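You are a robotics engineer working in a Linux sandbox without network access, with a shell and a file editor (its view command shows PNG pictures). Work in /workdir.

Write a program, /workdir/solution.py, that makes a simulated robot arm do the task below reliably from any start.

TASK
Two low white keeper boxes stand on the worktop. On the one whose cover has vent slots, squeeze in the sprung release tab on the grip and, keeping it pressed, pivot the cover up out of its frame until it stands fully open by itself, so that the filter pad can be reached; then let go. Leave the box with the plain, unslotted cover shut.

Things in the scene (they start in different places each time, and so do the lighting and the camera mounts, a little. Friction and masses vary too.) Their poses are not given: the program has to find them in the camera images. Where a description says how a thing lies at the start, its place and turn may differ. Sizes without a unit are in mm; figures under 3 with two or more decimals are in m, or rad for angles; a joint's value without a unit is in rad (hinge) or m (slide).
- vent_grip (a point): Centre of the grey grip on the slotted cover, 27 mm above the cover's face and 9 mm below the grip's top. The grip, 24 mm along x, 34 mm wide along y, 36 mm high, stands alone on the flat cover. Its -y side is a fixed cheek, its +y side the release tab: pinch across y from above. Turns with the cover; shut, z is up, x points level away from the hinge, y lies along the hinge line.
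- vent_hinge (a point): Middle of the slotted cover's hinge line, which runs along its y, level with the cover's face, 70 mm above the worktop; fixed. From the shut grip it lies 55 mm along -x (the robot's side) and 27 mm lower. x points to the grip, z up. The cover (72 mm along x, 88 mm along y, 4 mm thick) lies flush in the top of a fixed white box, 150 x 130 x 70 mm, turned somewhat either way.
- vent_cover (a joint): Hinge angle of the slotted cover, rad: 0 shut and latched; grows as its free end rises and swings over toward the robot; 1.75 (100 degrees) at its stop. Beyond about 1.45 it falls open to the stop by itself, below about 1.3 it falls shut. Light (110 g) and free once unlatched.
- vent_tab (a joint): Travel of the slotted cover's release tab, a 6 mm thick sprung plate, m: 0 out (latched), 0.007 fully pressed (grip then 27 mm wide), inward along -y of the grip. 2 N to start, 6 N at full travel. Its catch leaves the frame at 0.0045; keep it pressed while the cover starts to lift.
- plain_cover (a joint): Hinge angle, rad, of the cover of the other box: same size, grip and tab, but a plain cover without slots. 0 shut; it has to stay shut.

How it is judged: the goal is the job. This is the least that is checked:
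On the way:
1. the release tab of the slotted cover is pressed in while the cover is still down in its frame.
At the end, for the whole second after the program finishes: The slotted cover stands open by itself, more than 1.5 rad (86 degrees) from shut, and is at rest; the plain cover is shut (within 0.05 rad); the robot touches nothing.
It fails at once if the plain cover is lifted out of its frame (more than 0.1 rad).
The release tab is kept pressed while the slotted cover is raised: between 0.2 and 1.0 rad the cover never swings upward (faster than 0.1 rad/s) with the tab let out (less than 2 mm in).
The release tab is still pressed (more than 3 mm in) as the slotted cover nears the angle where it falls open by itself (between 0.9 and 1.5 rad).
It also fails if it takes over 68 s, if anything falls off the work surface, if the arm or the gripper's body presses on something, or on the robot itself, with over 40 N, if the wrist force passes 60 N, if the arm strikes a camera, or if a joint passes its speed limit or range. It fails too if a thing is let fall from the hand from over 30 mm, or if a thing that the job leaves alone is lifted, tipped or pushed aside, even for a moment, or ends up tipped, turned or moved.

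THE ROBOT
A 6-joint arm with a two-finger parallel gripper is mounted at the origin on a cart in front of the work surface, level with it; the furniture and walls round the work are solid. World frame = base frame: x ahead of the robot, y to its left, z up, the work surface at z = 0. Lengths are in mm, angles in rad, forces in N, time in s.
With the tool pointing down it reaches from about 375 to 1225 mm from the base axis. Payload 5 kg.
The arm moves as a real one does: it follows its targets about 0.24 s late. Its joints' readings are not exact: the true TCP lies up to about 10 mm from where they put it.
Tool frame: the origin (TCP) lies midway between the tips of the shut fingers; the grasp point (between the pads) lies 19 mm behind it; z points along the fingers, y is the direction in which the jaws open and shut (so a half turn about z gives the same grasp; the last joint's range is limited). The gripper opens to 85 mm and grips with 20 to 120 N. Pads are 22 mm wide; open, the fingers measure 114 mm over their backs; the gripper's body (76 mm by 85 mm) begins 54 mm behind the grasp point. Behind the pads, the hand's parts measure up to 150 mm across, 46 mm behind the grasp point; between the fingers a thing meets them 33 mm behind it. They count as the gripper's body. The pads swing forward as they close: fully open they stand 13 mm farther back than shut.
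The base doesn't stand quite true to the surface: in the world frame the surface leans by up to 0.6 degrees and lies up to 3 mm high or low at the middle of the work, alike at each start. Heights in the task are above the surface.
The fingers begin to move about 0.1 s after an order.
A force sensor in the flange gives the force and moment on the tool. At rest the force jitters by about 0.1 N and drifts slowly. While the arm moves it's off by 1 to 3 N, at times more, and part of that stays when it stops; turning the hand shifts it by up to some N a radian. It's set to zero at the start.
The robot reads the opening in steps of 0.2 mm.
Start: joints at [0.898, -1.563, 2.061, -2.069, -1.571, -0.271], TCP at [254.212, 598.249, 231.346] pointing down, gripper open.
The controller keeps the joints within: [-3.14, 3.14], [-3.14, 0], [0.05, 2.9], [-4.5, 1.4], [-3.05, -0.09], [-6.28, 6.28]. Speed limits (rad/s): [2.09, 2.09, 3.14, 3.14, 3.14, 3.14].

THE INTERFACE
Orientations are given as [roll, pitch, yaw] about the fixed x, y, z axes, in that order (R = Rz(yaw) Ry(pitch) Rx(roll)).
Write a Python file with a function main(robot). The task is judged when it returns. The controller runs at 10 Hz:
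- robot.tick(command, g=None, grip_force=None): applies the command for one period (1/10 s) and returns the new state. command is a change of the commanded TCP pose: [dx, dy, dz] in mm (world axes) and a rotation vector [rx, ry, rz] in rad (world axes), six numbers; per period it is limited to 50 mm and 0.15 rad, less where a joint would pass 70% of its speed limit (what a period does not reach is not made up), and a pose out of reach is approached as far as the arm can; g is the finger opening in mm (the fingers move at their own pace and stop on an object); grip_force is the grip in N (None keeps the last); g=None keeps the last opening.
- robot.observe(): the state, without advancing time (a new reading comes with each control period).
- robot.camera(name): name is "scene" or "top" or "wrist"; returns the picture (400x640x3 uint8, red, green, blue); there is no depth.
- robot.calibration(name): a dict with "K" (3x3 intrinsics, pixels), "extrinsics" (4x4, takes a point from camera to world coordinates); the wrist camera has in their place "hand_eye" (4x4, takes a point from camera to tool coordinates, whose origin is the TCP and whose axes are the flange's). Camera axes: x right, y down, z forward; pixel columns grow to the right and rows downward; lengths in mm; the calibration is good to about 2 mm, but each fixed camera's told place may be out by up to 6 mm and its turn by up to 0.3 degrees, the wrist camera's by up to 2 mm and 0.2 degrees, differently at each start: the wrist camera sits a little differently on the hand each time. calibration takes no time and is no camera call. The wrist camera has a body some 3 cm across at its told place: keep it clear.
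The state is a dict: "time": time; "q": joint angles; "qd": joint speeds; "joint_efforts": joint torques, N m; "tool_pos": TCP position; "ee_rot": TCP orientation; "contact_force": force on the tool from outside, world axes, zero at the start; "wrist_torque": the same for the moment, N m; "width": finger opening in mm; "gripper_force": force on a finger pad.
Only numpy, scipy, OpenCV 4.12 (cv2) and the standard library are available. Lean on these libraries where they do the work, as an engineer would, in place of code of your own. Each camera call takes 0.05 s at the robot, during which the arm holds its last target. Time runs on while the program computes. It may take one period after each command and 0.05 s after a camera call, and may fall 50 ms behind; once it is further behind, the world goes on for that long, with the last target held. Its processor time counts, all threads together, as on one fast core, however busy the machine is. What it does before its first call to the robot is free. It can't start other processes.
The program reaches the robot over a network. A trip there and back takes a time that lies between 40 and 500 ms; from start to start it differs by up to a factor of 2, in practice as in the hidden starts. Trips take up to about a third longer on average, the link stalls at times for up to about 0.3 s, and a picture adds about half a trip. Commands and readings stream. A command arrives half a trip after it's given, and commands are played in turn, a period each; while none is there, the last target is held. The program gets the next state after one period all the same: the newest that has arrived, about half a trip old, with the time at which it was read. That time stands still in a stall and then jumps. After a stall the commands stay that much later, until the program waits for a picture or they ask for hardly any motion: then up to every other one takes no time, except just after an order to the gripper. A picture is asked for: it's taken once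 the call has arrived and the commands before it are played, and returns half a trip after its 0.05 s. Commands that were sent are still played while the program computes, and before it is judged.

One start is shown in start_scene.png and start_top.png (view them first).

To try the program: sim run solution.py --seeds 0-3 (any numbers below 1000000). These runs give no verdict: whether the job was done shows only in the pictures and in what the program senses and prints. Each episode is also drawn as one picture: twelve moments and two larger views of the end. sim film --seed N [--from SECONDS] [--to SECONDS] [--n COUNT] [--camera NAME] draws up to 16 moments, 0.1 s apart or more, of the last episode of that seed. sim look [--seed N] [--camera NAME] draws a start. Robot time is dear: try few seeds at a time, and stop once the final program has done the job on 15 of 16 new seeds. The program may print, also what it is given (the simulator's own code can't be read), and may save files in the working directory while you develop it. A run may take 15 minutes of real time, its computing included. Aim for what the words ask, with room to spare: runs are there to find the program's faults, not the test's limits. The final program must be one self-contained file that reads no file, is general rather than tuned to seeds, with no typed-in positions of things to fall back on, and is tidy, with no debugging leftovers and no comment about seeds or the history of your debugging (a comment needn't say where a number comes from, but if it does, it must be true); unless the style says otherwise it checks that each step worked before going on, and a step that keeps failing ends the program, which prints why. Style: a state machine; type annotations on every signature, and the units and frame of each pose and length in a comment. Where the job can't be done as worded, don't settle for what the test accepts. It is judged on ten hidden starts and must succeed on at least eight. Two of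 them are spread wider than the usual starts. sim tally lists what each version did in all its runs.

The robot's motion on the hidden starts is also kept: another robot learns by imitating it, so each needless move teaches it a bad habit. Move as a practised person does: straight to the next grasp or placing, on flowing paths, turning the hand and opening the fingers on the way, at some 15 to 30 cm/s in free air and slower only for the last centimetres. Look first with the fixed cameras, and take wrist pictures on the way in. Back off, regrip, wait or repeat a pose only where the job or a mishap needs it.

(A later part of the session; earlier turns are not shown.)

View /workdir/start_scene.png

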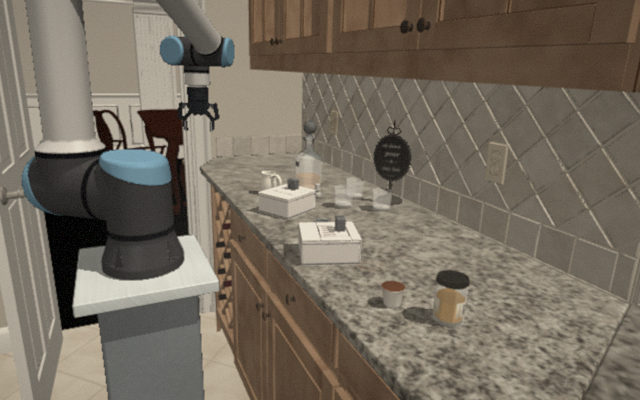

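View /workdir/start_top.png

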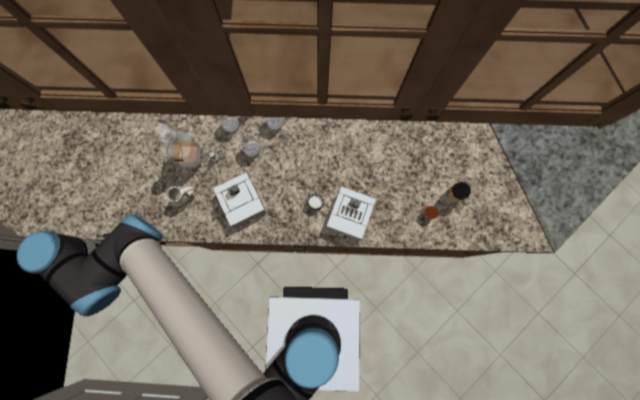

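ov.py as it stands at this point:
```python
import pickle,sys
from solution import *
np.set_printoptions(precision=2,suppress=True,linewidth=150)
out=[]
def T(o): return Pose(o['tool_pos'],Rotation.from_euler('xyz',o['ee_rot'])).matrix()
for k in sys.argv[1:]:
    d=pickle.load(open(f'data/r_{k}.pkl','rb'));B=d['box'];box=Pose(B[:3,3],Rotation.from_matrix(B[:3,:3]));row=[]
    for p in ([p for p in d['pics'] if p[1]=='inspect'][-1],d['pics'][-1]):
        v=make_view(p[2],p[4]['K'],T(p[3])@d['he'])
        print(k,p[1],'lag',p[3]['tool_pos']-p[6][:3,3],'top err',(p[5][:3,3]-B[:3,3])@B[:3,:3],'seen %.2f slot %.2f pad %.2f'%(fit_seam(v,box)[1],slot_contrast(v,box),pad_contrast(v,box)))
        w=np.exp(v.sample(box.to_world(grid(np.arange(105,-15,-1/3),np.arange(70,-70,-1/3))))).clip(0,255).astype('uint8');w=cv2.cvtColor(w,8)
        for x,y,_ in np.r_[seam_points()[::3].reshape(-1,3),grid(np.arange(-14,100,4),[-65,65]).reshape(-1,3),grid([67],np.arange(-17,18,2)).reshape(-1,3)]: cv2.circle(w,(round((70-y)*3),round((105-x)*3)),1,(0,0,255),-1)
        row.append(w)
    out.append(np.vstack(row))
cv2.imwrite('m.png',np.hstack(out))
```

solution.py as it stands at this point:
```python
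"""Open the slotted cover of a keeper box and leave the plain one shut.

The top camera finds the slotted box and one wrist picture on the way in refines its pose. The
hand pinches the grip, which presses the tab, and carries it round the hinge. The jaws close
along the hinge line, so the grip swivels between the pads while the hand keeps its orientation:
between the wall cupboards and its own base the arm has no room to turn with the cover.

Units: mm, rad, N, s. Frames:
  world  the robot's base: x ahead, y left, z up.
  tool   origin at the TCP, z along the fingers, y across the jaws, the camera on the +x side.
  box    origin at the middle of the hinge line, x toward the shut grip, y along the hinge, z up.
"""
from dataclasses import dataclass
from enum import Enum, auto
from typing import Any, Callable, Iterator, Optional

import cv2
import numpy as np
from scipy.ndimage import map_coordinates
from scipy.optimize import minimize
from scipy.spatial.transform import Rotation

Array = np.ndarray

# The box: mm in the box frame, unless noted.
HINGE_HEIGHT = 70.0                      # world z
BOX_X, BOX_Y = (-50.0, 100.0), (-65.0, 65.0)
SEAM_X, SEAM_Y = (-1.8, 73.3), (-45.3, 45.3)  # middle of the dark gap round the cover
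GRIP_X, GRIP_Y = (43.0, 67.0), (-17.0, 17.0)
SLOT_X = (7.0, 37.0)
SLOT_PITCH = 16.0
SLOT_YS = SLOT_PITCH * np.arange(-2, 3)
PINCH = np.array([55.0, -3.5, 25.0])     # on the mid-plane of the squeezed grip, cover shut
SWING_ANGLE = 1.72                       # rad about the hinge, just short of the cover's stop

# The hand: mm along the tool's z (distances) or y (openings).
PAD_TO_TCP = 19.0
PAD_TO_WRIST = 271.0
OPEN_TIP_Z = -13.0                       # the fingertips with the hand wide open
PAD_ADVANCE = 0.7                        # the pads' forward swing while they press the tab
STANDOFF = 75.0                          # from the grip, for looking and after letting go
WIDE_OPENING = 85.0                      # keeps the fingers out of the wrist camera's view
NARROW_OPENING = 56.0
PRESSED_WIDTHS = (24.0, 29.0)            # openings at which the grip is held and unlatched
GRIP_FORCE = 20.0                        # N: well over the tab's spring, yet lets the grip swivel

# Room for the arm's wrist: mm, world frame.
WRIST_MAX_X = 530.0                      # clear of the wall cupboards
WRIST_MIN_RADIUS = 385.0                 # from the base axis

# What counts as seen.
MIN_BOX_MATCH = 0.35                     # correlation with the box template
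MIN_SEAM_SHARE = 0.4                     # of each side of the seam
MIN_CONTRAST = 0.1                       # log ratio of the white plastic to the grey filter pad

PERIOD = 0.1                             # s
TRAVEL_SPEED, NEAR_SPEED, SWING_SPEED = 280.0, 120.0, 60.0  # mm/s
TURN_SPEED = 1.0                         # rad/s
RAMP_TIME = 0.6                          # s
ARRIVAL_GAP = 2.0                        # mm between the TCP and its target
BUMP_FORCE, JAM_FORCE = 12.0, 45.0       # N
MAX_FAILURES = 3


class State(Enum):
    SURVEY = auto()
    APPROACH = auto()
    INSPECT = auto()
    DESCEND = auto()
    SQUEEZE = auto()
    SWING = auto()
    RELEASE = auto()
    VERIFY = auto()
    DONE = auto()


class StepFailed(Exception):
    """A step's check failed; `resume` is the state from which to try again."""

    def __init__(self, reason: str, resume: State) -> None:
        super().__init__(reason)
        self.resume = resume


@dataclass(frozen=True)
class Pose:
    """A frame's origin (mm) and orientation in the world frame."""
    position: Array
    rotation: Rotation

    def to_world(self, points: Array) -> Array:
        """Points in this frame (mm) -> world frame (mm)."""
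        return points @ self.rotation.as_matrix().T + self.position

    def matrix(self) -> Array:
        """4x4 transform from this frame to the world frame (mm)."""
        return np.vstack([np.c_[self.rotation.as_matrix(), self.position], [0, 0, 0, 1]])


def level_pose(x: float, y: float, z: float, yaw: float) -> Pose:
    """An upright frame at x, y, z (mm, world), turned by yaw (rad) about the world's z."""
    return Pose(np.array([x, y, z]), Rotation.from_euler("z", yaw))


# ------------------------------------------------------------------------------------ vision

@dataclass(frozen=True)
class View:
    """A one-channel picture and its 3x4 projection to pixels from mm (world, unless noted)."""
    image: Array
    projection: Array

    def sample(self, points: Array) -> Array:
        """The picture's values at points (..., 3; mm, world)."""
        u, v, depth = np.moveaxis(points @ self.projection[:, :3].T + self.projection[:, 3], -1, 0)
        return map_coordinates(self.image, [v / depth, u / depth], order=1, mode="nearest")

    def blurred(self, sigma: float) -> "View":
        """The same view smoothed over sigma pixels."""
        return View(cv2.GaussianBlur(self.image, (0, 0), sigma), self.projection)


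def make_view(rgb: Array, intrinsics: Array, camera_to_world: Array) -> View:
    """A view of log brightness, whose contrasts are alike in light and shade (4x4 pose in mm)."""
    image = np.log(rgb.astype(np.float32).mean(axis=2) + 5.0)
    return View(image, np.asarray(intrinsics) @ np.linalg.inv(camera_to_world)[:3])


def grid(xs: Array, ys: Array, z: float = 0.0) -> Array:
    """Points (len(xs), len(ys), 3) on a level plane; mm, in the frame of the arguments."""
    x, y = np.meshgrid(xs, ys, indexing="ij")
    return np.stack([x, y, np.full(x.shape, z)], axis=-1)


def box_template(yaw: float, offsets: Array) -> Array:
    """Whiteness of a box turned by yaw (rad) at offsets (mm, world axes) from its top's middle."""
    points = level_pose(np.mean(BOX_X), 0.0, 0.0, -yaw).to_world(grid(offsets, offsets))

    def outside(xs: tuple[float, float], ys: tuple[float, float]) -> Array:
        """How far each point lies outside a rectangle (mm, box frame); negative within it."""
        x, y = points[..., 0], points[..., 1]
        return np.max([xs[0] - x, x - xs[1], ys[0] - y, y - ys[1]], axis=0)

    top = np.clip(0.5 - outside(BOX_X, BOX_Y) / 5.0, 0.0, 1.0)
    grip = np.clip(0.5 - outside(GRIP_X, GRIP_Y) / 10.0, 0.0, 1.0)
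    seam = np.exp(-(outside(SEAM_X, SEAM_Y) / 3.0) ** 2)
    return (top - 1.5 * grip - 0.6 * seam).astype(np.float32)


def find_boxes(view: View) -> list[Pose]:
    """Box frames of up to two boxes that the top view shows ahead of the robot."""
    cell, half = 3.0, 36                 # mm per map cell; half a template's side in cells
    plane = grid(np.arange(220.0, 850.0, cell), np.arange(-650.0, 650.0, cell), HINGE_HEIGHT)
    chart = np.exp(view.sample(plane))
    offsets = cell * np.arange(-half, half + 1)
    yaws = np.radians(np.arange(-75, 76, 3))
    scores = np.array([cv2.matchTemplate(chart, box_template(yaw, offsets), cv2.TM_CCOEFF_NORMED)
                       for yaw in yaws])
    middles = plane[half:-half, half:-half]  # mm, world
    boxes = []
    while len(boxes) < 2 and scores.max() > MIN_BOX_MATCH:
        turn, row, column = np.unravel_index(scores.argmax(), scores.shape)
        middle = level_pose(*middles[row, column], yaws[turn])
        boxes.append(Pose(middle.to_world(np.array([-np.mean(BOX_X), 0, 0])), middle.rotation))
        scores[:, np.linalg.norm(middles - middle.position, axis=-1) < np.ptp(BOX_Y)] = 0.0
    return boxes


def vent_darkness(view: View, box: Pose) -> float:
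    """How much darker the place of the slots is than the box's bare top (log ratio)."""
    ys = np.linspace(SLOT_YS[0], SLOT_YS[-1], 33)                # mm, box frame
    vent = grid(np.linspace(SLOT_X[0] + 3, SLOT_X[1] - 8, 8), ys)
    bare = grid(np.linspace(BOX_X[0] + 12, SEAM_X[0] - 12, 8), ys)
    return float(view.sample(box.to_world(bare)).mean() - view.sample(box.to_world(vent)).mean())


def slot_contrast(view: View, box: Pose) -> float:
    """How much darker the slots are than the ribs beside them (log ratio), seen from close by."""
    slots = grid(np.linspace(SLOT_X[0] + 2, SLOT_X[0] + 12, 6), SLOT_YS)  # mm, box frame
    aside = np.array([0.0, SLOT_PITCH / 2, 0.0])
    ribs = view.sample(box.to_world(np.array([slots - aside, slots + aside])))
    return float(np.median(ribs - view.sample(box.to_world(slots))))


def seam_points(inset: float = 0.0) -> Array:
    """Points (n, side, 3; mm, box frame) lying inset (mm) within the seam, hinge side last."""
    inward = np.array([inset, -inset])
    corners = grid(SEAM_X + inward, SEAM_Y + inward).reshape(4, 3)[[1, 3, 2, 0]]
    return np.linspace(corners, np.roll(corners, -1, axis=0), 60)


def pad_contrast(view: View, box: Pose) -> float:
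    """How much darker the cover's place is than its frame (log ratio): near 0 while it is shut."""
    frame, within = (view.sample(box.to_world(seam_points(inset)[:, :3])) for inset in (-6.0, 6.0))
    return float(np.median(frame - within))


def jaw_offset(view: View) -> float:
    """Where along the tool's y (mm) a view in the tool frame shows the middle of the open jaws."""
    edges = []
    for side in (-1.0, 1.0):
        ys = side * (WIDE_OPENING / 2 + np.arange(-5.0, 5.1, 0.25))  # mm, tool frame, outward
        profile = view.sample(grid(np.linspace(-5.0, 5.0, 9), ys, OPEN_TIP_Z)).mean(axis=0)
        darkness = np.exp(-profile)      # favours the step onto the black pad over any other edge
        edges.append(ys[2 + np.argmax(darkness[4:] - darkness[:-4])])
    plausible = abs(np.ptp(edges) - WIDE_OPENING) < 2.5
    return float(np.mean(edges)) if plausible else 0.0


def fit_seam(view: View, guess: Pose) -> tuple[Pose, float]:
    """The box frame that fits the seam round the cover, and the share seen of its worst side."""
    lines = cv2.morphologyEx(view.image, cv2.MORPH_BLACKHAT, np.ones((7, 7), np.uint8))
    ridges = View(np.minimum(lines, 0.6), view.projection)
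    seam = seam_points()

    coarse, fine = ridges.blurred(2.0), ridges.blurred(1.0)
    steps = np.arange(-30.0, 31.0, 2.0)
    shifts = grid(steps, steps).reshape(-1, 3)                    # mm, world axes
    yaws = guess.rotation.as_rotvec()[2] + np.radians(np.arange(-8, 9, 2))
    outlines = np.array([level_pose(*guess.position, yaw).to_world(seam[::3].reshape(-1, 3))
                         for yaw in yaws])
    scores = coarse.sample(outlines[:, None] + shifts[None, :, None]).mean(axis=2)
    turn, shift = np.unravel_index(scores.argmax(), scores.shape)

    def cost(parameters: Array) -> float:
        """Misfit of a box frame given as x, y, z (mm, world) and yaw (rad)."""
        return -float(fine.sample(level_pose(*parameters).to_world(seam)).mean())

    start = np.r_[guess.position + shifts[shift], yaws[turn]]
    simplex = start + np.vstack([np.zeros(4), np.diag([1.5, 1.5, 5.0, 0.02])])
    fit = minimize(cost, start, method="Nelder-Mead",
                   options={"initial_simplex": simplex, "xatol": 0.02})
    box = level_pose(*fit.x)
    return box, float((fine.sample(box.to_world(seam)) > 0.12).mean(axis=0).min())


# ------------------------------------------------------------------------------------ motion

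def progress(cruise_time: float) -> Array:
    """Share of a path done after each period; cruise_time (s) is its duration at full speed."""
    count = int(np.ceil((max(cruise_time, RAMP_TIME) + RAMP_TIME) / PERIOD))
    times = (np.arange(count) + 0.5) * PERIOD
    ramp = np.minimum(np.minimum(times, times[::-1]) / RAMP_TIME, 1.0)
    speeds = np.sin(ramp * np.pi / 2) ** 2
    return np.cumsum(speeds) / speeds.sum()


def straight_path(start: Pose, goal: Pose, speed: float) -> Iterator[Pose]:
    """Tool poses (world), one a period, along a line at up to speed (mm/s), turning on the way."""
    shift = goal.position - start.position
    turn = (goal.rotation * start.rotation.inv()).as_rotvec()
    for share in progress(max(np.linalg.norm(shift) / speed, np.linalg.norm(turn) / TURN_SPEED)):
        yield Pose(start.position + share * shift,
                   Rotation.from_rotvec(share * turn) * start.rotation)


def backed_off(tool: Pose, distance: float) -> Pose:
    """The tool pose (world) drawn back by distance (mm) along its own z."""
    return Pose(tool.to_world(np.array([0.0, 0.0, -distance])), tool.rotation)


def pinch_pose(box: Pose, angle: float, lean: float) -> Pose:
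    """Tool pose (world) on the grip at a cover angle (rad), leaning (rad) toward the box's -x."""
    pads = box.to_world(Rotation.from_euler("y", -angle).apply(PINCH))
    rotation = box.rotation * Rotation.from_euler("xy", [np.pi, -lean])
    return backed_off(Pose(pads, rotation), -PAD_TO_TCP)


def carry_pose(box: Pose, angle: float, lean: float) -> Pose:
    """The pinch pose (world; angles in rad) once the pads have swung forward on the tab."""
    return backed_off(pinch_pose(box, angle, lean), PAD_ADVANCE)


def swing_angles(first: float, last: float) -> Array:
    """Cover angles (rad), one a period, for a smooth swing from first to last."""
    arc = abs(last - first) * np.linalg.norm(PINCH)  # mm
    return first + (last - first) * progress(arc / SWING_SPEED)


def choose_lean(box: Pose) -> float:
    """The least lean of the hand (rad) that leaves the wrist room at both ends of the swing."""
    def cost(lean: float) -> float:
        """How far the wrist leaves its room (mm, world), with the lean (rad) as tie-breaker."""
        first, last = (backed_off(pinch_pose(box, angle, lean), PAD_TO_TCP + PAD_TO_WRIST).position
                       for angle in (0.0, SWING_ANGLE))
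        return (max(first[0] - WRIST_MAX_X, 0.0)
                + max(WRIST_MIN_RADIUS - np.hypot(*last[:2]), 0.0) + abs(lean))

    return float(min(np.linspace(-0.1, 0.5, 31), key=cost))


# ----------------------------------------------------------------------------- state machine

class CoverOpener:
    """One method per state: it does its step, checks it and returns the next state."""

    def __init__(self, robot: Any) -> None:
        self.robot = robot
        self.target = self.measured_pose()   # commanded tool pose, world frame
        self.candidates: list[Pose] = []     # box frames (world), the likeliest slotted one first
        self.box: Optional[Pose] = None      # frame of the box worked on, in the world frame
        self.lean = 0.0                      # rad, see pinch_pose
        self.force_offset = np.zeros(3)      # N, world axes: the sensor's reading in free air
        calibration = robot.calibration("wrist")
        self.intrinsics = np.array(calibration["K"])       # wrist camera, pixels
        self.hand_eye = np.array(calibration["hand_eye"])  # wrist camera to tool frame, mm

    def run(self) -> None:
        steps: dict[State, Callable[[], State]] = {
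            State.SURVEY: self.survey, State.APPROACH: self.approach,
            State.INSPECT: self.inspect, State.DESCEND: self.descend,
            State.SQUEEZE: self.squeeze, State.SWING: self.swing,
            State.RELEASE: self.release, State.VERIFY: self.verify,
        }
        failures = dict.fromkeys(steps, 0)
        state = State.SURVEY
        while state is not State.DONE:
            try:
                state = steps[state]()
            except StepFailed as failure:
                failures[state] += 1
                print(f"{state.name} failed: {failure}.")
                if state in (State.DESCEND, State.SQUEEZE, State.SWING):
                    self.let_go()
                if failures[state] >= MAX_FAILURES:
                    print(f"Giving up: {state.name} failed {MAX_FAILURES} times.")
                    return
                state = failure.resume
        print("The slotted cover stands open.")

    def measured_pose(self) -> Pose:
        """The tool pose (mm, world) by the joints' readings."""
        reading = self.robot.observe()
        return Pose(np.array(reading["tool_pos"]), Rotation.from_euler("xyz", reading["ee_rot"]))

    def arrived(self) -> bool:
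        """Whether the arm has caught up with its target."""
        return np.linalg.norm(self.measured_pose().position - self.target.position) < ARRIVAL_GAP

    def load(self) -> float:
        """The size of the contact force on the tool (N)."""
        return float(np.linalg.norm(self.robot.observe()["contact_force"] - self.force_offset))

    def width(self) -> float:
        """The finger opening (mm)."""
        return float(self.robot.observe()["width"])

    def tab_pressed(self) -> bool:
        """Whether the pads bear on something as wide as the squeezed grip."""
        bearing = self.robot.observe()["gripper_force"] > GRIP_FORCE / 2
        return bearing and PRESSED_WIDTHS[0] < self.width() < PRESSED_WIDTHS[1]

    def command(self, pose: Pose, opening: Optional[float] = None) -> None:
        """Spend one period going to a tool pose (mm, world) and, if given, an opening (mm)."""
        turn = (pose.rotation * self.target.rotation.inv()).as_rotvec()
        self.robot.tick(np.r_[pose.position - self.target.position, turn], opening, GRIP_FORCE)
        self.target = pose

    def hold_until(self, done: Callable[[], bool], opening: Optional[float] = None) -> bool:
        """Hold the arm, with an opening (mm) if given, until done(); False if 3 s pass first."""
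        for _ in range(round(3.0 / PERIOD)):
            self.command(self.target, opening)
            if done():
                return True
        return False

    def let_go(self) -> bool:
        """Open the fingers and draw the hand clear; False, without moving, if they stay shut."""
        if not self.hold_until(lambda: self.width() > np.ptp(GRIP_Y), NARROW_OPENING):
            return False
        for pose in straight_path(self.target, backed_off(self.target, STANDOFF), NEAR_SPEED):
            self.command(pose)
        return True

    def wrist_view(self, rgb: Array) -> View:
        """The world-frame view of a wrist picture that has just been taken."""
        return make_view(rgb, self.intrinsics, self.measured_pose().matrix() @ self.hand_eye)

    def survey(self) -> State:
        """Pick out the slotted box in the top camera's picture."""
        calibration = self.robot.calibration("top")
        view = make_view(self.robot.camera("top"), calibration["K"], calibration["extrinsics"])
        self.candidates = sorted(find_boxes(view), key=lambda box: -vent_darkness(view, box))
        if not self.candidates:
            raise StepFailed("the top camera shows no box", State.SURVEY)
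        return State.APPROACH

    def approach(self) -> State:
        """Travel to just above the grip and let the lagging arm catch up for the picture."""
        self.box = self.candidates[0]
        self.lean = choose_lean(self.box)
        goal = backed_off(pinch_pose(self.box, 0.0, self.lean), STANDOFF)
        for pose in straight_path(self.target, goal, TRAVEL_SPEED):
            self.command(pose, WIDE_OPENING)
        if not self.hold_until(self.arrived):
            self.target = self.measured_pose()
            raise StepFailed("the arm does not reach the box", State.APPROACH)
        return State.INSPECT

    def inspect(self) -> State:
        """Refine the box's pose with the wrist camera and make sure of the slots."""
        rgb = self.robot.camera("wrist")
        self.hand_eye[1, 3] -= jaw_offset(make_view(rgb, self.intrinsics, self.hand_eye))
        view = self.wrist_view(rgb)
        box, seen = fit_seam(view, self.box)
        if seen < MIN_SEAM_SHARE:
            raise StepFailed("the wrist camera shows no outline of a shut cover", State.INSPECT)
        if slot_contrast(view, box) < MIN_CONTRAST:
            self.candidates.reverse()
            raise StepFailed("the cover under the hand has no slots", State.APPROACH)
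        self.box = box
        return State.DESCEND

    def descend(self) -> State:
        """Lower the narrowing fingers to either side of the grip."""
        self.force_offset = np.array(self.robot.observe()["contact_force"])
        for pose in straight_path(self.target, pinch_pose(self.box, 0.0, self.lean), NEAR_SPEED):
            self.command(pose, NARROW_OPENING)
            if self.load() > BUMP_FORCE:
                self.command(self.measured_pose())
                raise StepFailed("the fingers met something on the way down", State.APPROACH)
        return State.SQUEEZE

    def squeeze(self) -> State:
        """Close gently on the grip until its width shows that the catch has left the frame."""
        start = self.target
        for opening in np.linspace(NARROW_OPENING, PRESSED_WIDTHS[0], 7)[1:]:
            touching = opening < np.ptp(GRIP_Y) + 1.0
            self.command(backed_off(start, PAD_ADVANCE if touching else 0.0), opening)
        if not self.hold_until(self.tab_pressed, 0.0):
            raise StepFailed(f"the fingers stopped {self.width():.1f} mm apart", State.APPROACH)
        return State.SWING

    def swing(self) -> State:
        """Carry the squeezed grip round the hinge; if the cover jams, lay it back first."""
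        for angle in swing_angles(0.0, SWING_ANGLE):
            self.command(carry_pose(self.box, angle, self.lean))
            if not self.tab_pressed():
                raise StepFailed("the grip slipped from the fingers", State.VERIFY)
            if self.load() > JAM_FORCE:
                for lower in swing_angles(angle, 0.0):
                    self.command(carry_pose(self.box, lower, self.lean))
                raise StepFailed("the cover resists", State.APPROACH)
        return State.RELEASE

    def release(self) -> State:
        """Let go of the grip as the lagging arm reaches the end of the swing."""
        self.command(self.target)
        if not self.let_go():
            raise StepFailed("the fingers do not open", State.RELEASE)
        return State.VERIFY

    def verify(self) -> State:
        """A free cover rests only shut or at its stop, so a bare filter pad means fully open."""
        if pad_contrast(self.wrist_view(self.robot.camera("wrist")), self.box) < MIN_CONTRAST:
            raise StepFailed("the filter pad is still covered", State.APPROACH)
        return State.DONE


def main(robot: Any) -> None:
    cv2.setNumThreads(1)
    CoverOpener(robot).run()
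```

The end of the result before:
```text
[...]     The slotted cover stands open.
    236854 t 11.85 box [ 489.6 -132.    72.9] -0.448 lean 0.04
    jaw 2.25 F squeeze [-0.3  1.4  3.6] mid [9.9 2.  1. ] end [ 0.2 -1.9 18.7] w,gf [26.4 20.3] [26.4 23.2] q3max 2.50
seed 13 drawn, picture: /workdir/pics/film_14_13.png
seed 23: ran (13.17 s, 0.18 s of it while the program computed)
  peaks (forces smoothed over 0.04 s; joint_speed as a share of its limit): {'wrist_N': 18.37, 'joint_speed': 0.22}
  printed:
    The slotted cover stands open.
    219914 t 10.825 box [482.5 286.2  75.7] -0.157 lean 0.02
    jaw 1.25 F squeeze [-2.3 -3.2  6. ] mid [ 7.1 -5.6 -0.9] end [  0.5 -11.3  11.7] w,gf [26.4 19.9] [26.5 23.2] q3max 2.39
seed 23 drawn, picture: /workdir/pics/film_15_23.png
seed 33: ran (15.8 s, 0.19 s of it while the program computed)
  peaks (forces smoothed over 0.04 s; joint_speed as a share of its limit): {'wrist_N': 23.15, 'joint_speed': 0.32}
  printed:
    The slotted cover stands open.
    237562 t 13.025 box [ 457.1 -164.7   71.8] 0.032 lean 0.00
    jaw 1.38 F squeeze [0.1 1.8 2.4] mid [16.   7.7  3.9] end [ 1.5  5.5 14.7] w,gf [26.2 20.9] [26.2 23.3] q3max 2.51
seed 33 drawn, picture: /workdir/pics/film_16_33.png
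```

```bash
cd /workdir; sim film --seed 23 --from 1.5 --to 10.5 --n 16 --camera wrist | tee f.txt; cp $(grep -o '/workdir/pics/[^ ]*png' f.txt | head -1) m2.png; python3 ov.py 214045 236854 219914 237562; sed -n '/^class CoverOpener/,$p' solution.py
```

View /workdir/m2.png

View /workdir/pics/film_15_23.png

```text
picture: /workdir/pics/part_0_23.png
214045 inspect lag [-0.01 -0.03 -0.03] top err [-11.49  -2.38  -2.37] seen 0.75 slot 1.13 pad -0.01
214045 after lag [ 0.   -0.03 -0.02] top err [0. 0. 0.] seen 0.08 slot -0.00 pad 0.67
236854 inspect lag [-0.02  0.06  0.  ] top err [-2.23  2.67 -2.92] seen 0.73 slot 0.58 pad 0.01
236854 after lag [0.01 0.   0.  ] top err [0. 0. 0.] seen 0.00 slot -0.00 pad 0.45
219914 inspect lag [-0.01 -0.02 -0.02] top err [-1.3  -5.53 -5.67] seen 0.77 slot 1.07 pad -0.00
219914 after lag [ 0.   -0.02 -0.02] top err [0. 0. 0.] seen 0.03 slot 0.00 pad 0.56
237562 inspect lag [0.02 0.02 0.03] top err [-4.    3.81 -1.78] seen 0.77 slot 0.96 pad -0.00
237562 after lag [0.02 0.03 0.03] top err [0. 0. 0.] seen 0.00 slot -0.00 pad 0.53
class CoverOpener:
    """One method per state: it does its step, checks it and returns the next state."""

    def __init__(self, robot: Any) -> None:
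        self.robot = robot
        self.target = self.measured_pose()   # commanded tool pose, world frame
        self.candidates: list[Pose] = []     # box frames (world), the likeliest slotted one first
        self.box: Optional[Pose] = None      # frame of the box worked on, in the world frame
        self.lean = 0.0                      # rad, see pinch_pose
        self.force_offset = np.zeros(3)      # N, world axes: the sensor's reading in free air
        calibration = robot.calibration("wrist")
        self.intrinsics = np.array(calibration["K"])       # wrist camera, pixels
        self.hand_eye = np.array(calibration["hand_eye"])  # wrist camera to tool frame, mm

    def run(self) -> None:
        steps: dict[State, Callable[[], State]] = {
            State.SURVEY: self.survey, State.APPROACH: self.approach,
            State.INSPECT: self.inspect, State.DESCEND: self.descend,
            State.SQUEEZE: self.squeeze, State.SWING: self.swing,
            State.RELEASE: self.release, State.VERIFY: self.verify,
        }
        failures = dict.fromkeys(steps, 0)
        state = State.SURVEY
        while state is not State.DONE:
            try:
                state = steps[state]()
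            except StepFailed as failure:
                failures[state] += 1
                print(f"{state.name} failed: {failure}.")
                if state in (State.DESCEND, State.SQUEEZE, State.SWING):
                    self.let_go()
                if failures[state] >= MAX_FAILURES:
                    print(f"Giving up: {state.name} failed {MAX_FAILURES} times.")
                    return
                state = failure.resume
        print("The slotted cover stands open.")

    def measured_pose(self) -> Pose:
        """The tool pose (mm, world) by the joints' readings."""
        reading = self.robot.observe()
        return Pose(np.array(reading["tool_pos"]), Rotation.from_euler("xyz", reading["ee_rot"]))

    def arrived(self) -> bool:
        """Whether the arm has caught up with its target."""
        return np.linalg.norm(self.measured_pose().position - self.target.position) < ARRIVAL_GAP

    def load(self) -> float:
        """The size of the contact force on the tool (N)."""
        return float(np.linalg.norm(self.robot.observe()["contact_force"] - self.force_offset))

    def width(self) -> float:
        """The finger opening (mm)."""
        return float(self.robot.observe()["width"])

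    def tab_pressed(self) -> bool:
        """Whether the pads bear on something as wide as the squeezed grip."""
        bearing = self.robot.observe()["gripper_force"] > GRIP_FORCE / 2
        return bearing and PRESSED_WIDTHS[0] < self.width() < PRESSED_WIDTHS[1]

    def command(self, pose: Pose, opening: Optional[float] = None) -> None:
        """Spend one period going to a tool pose (mm, world) and, if given, an opening (mm)."""
        turn = (pose.rotation * self.target.rotation.inv()).as_rotvec()
        self.robot.tick(np.r_[pose.position - self.target.position, turn], opening, GRIP_FORCE)
        self.target = pose

    def hold_until(self, done: Callable[[], bool], opening: Optional[float] = None) -> bool:
        """Hold the arm, with an opening (mm) if given, until done(); False if 3 s pass first."""
        for _ in range(round(3.0 / PERIOD)):
            self.command(self.target, opening)
            if done():
                return True
        return False

    def let_go(self) -> bool:
        """Open the fingers and draw the hand clear; False, without moving, if they stay shut."""
        if not self.hold_until(lambda: self.width() > np.ptp(GRIP_Y), NARROW_OPENING):
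            return False
        for pose in straight_path(self.target, backed_off(self.target, STANDOFF), NEAR_SPEED):
            self.command(pose)
        return True

    def wrist_view(self, rgb: Array) -> View:
        """The world-frame view of a wrist picture that has just been taken."""
        return make_view(rgb, self.intrinsics, self.measured_pose().matrix() @ self.hand_eye)

    def survey(self) -> State:
        """Pick out the slotted box in the top camera's picture."""
        calibration = self.robot.calibration("top")
        view = make_view(self.robot.camera("top"), calibration["K"], calibration["extrinsics"])
        self.candidates = sorted(find_boxes(view), key=lambda box: -vent_darkness(view, box))
        if not self.candidates:
            raise StepFailed("the top camera shows no box", State.SURVEY)
        return State.APPROACH

    def approach(self) -> State:
        """Travel to just above the grip and let the lagging arm catch up for the picture."""
        self.box = self.candidates[0]
        self.lean = choose_lean(self.box)
        goal = backed_off(pinch_pose(self.box, 0.0, self.lean), STANDOFF)
        for pose in straight_path(self.target, goal, TRAVEL_SPEED):
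            self.command(pose, WIDE_OPENING)
        if not self.hold_until(self.arrived):
            self.target = self.measured_pose()
            raise StepFailed("the arm does not reach the box", State.APPROACH)
        return State.INSPECT

    def inspect(self) -> State:
        """Refine the box's pose with the wrist camera and make sure of the slots."""
        rgb = self.robot.camera("wrist")
        self.hand_eye[1, 3] -= jaw_offset(make_view(rgb, self.intrinsics, self.hand_eye))
        view = self.wrist_view(rgb)
        box, seen = fit_seam(view, self.box)
        if seen < MIN_SEAM_SHARE:
            raise StepFailed("the wrist camera shows no outline of a shut cover", State.INSPECT)
        if slot_contrast(view, box) < MIN_CONTRAST:
            self.candidates.reverse()
            raise StepFailed("the cover under the hand has no slots", State.APPROACH)
        self.box = box
        return State.DESCEND

    def descend(self) -> State:
        """Lower the narrowing fingers to either side of the grip."""
        self.force_offset = np.array(self.robot.observe()["contact_force"])
        for pose in straight_path(self.target, pinch_pose(self.box, 0.0, self.lean), NEAR_SPEED):
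            self.command(pose, NARROW_OPENING)
            if self.load() > BUMP_FORCE:
                self.command(self.measured_pose())
                raise StepFailed("the fingers met something on the way down", State.APPROACH)
        return State.SQUEEZE

    def squeeze(self) -> State:
        """Close gently on the grip until its width shows that the catch has left the frame."""
        start = self.target
        for opening in np.linspace(NARROW_OPENING, PRESSED_WIDTHS[0], 7)[1:]:
            touching = opening < np.ptp(GRIP_Y) + 1.0
            self.command(backed_off(start, PAD_ADVANCE if touching else 0.0), opening)
        if not self.hold_until(self.tab_pressed, 0.0):
            raise StepFailed(f"the fingers stopped {self.width():.1f} mm apart", State.APPROACH)
        return State.SWING

    def swing(self) -> State:
        """Carry the squeezed grip round the hinge; if the cover jams, lay it back first."""
        for angle in swing_angles(0.0, SWING_ANGLE):
            self.command(carry_pose(self.box, angle, self.lean))
            if not self.tab_pressed():
                raise StepFailed("the grip slipped from the fingers", State.VERIFY)
            if self.load() > JAM_FORCE:
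                for lower in swing_angles(angle, 0.0):
                    self.command(carry_pose(self.box, lower, self.lean))
                raise StepFailed("the cover resists", State.APPROACH)
        return State.RELEASE

    def release(self) -> State:
        """Let go of the grip as the lagging arm reaches the end of the swing."""
        self.command(self.target)
        if not self.let_go():
            raise StepFailed("the fingers do not open", State.RELEASE)
        return State.VERIFY

    def verify(self) -> State:
        """A free cover rests only shut or at its stop, so a bare filter pad means fully open."""
        if pad_contrast(self.wrist_view(self.robot.camera("wrist")), self.box) < MIN_CONTRAST:
            raise StepFailed("the filter pad is still covered", State.APPROACH)
        return State.DONE


def main(robot: Any) -> None:
    cv2.setNumThreads(1)
    CoverOpener(robot).run()
```

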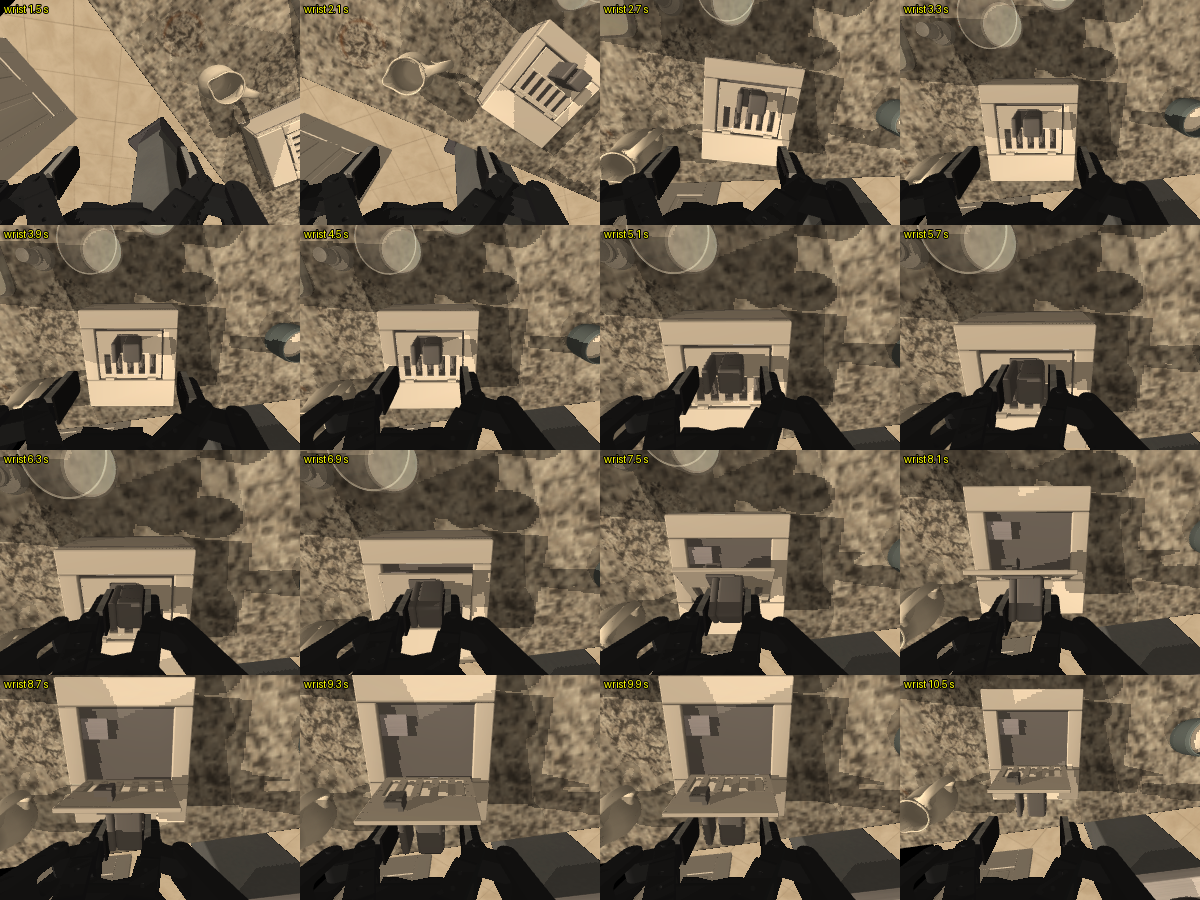

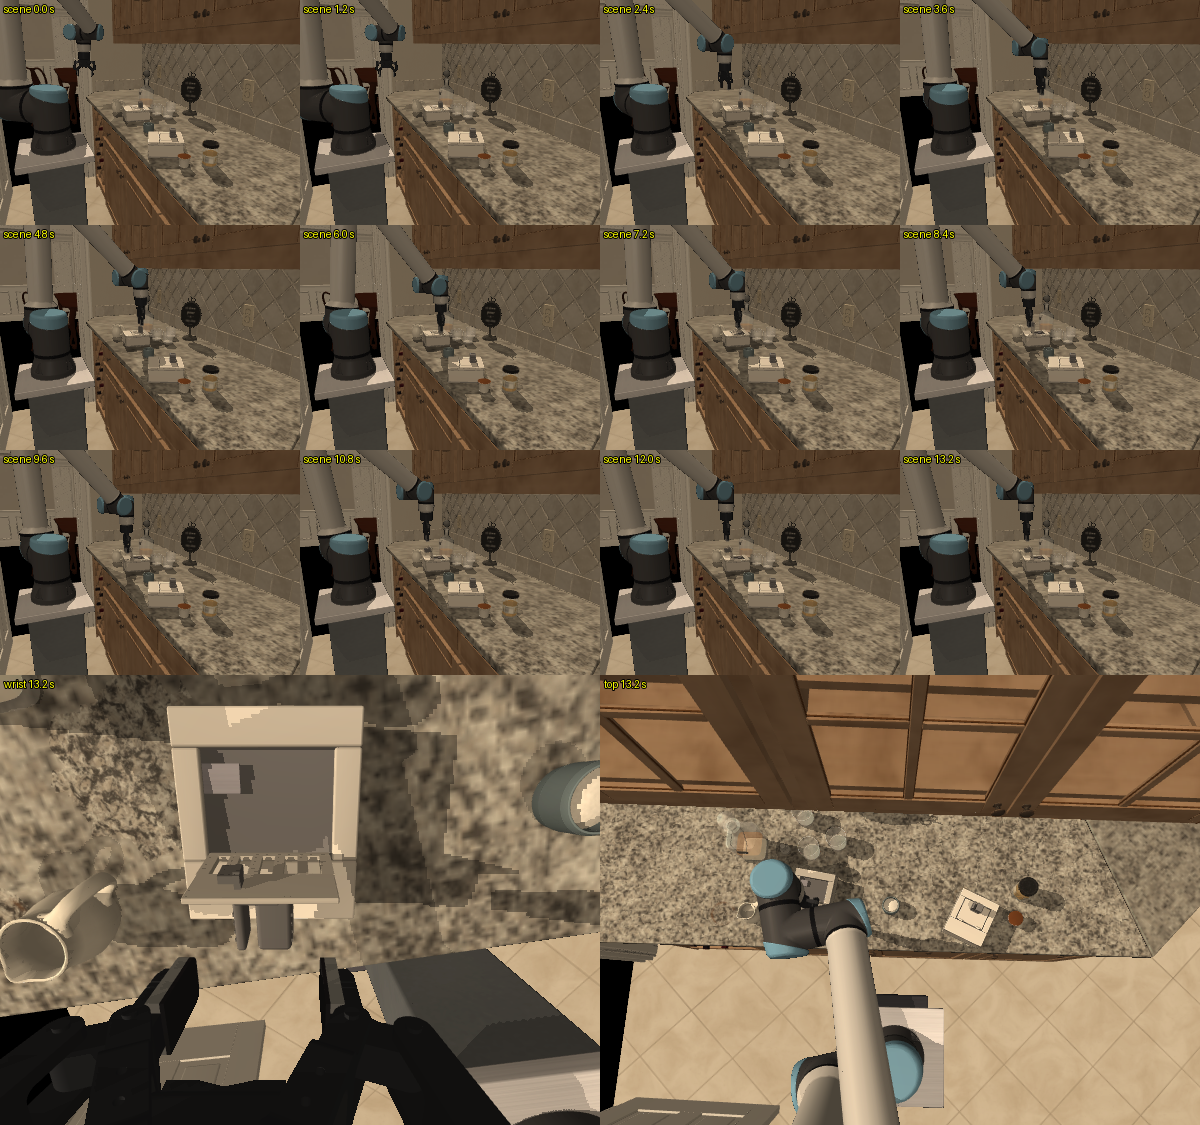

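```bash
cd /workdir; cat solution.py tail.py > dev2.py; cat >> dev2.py <<'E'
def FAULT(m):
    sv,sw,rl=m.survey,m.swing,m.release;n=[0]
    def survey():
        r=sv();m.candidates.reverse();return r
    def swing():
        global SWING_ANGLE
        n[0]+=1;a=SWING_ANGLE
        if n[0]==1: SWING_ANGLE=.4
        try: return sw()
        finally: SWING_ANGLE=a
    def release():
        if n[0]==2:
            for _ in range(2): m.command(m.target)
            m.robot.state='held';m.robot.camera('wrist')
            for _ in range(6): m.command(m.target)
            m.robot.camera('wrist')
        return rl()
    m.survey,m.swing,m.release=survey,swing,release
E
sim run dev2.py --seeds 3; python3 - <<'E'
import pickle
from solution import *
d=pickle.load(open('data/r_237946.pkl','rb'));B=d['box'];box=Pose(B[:3,3],Rotation.from_matrix(B[:3,:3]));out=[]
for p in [p for p in d['pics'] if p[1]=='held']+[d['pics'][-1]]:
    o=p[3];v=make_view(p[2],p[4]['K'],Pose(o['tool_pos'],Rotation.from_euler('xyz',o['ee_rot'])).matrix()@d['he'])
    im=cv2.resize(p[2][...,::-1],None,fx=2,fy=2,interpolation=cv2.INTER_CUBIC)
    for a in(1.35,1.45,1.55,1.65,1.75):
        h=np.c_[box.to_world(Rotation.from_euler('y',-a).apply([[72,44,0],[72,20,0]])),[1,1]]@v.projection.T;q=(h[:,:2]/h[:,2:]*2+1).astype(int)
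        cv2.line(im,q[0],q[1],(0,0,255));cv2.putText(im,str(a),q[1],0,.4,(0,255,255))
    out.append(im[200:750,250:850])
cv2.imwrite('m.png',np.hstack(out))
E
```

View /workdir/m.png

```text
seed 3: ran (18.37 s, 0.42 s of it while the program computed)
  peaks (forces smoothed over 0.04 s; joint_speed as a share of its limit): {'wrist_N': 16.6, 'joint_speed': 0.28}
  printed:
    INSPECT failed: the cover under the hand has no slots.
    VERIFY failed: the filter pad is still covered.
    INSPECT failed: the wrist camera shows no outline of a shut cover.
    INSPECT failed: the wrist camera shows no outline of a shut cover.
    Giving up: INSPECT failed 3 times.
    237946 t 15.825 box [ 471.3 -119.9   70. ] 0.157 lean 0.00
    jaw 1.13 F squeeze [-1.   8.   6.6] mid [13.7  9.2 -0.7] end [13.7  9.2 -0.7] w,gf [26.2 21.7] [26.2 22.8] q3max 2.40
seed 3 drawn, picture: /workdir/pics/film_17_3.png
1 run
```

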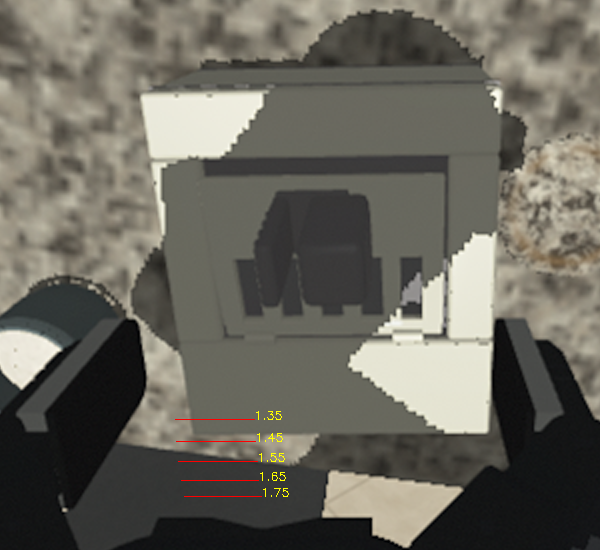

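```bash
cd /workdir; python3 - <<'E'
s=open('solution.py').read()
def rep(a,b):
    global s
    assert s.count(a)==1,a
    s=s.replace(a,b)
rep("    VERIFY = auto()\n","    VERIFY = auto()\n    RETURN = auto()\n")
rep("State.VERIFY: self.verify,\n","State.VERIFY: self.verify,\n            State.RETURN: self.return_to_grip,\n")
rep("\n\n# The hand:","\nAJAR_ANGLE = 0.15                        # rad: a cover that fell back rests on its catch\n\n# The hand:")
rep("        self.force_offset = np.zeros","        self.rest_angle = 0.0                # rad: the cover's angle before it is gripped\n        self.force_offset = np.zeros")
rep('''        for pose in straight_path(self.target, pinch_pose(self.box, 0.0, self.lean), NEAR_SPEED):
''','''        goal = pinch_pose(self.box, self.rest_angle, self.lean)
        for pose in straight_path(self.target, goal, NEAR_SPEED):
''')
rep("        self.box = box\n","        self.box, self.rest_angle = box, 0.0\n")
rep("swing_angles(0.0, SWING","swing_angles(self.rest_angle, SWING")
rep("swing_angles(angle, 0.0)","swing_angles(angle, self.rest_angle)")
rep("rests only shut or at","rests only down or at")
rep('''still covered", State.APPROACH)
        return State.DONE
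''','''still covered", State.RETURN)
        return State.DONE

    def return_to_grip(self) -> State:
        """Go back above a cover that fell down again; the box is fixed, so its pose still holds."""
        self.rest_angle = AJAR_ANGLE
        goal = backed_off(pinch_pose(self.box, self.rest_angle, self.lean), STANDOFF)
        for pose in straight_path(self.target, goal, TRAVEL_SPEED):
            self.command(pose)
        return State.DESCEND
''')
open('solution.py','w').write(s)
d=open('dev2.py').read()
open('dev2.py','w').write(s+open('tail.py').read()+d[d.index('def FAULT'):])
E
sim run dev2.py --seeds 3; python3 - <<'E'
import pickle
from solution import *
d=pickle.load(open('data/r_237946.pkl','rb'));B=d['box'];box=Pose(B[:3,3],Rotation.from_matrix(B[:3,:3]));out=[]
for p in [p for p in d['pics'] if p[1]=='held']+[d['pics'][-1]]:
    o=p[3];v=make_view(p[2],p[4]['K'],Pose(o['tool_pos'],Rotation.from_euler('xyz',o['ee_rot'])).matrix()@d['he'])
    im=cv2.resize(p[2][...,::-1],None,fx=2,fy=2,interpolation=cv2.INTER_CUBIC)
    for a in(1.35,1.45,1.55,1.65,1.75):
        h=np.c_[box.to_world(Rotation.from_euler('y',-a).apply([[72,44,0],[72,20,0]])),[1,1]]@v.projection.T;q=(h[:,:2]/h[:,2:]*2+1).astype(int)
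        cv2.line(im,q[0],q[1],(0,0,255));cv2.putText(im,str(a),q[1],0,.4,(0,255,255))
    out.append(im[200:750,250:850])
cv2.imwrite('m.png',np.hstack(out))
E
```

View /workdir/m.png

```text
seed 3: stopped at 0.00 s: the program stopped with an error, or used up its computing time (0.0 s)
  peaks (forces smoothed over 0.04 s; joint_speed as a share of its limit): {'wrist_N': 0.0, 'joint_speed': 0.0}
  printed:
    Traceback (most recent call last):
      File "/workdir/dev2.py", line 495, in main
        if st is not State.DONE: wrap(st.name.lower())
                                 ~~~~^^^^^^^^^^^^^^^^^
      File "/workdir/dev2.py", line 490, in wrap
        f=getattr(m,n)
    AttributeError: 'CoverOpener' object has no attribute 'return'
1 run
```

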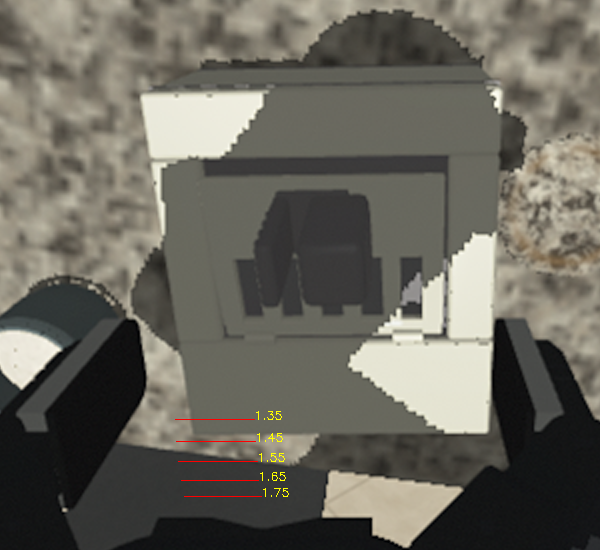

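```bash
cd /workdir; sed -i 's/\bRETURN\b/RETURN_TO_GRIP/' solution.py dev2.py
cat > ang.py <<'E'
import pickle
from solution import *
d=pickle.load(open('data/r_237946.pkl','rb'));B=d['box'];box=Pose(B[:3,3],Rotation.from_matrix(B[:3,:3]));out=[]
for p in [p for p in d['pics'] if p[1]=='held']+[d['pics'][-1]]:
    o=p[3];v=make_view(p[2],p[4]['K'],Pose(o['tool_pos'],Rotation.from_euler('xyz',o['ee_rot'])).matrix()@d['he'])
    im=cv2.resize(p[2][...,::-1],None,fx=2,fy=2,interpolation=cv2.INTER_CUBIC)
    for a in(1.35,1.45,1.55,1.65,1.75):
        h=np.c_[box.to_world(Rotation.from_euler('y',-a).apply([[72,44,0],[72,20,0]])),[1,1]]@v.projection.T;q=(h[:,:2]/h[:,2:]*2+1).astype(int)
        cv2.line(im,q[0],q[1],(0,0,255));cv2.putText(im,str(a),q[1],0,.4,(0,255,255))
    out.append(im[200:750,250:850])
cv2.imwrite('m.png',np.hstack(out))
E
sim run dev2.py --seeds 3; python3 ang.py
```

View /workdir/m.png

```text
seed 3: ran (25.57 s, 0.28 s of it while the program computed)
  peaks (forces smoothed over 0.04 s; joint_speed as a share of its limit): {'wrist_N': 22.13, 'joint_speed': 0.28}
  printed:
    INSPECT failed: the cover under the hand has no slots.
    VERIFY failed: the filter pad is still covered.
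    The slotted cover stands open.
    237946 t 23.0333 box [ 475.9 -116.5   72.7] 0.172 lean 0.00
    jaw 1.13 F squeeze [-0.6  8.1  6.9] mid [14.1  9.  -0.4] end [6.3 5.1 5.8] w,gf [26.2 21.7] [26.2 27.9] q3max 2.50
seed 3 drawn, picture: /workdir/pics/film_19_3.png
1 run
```

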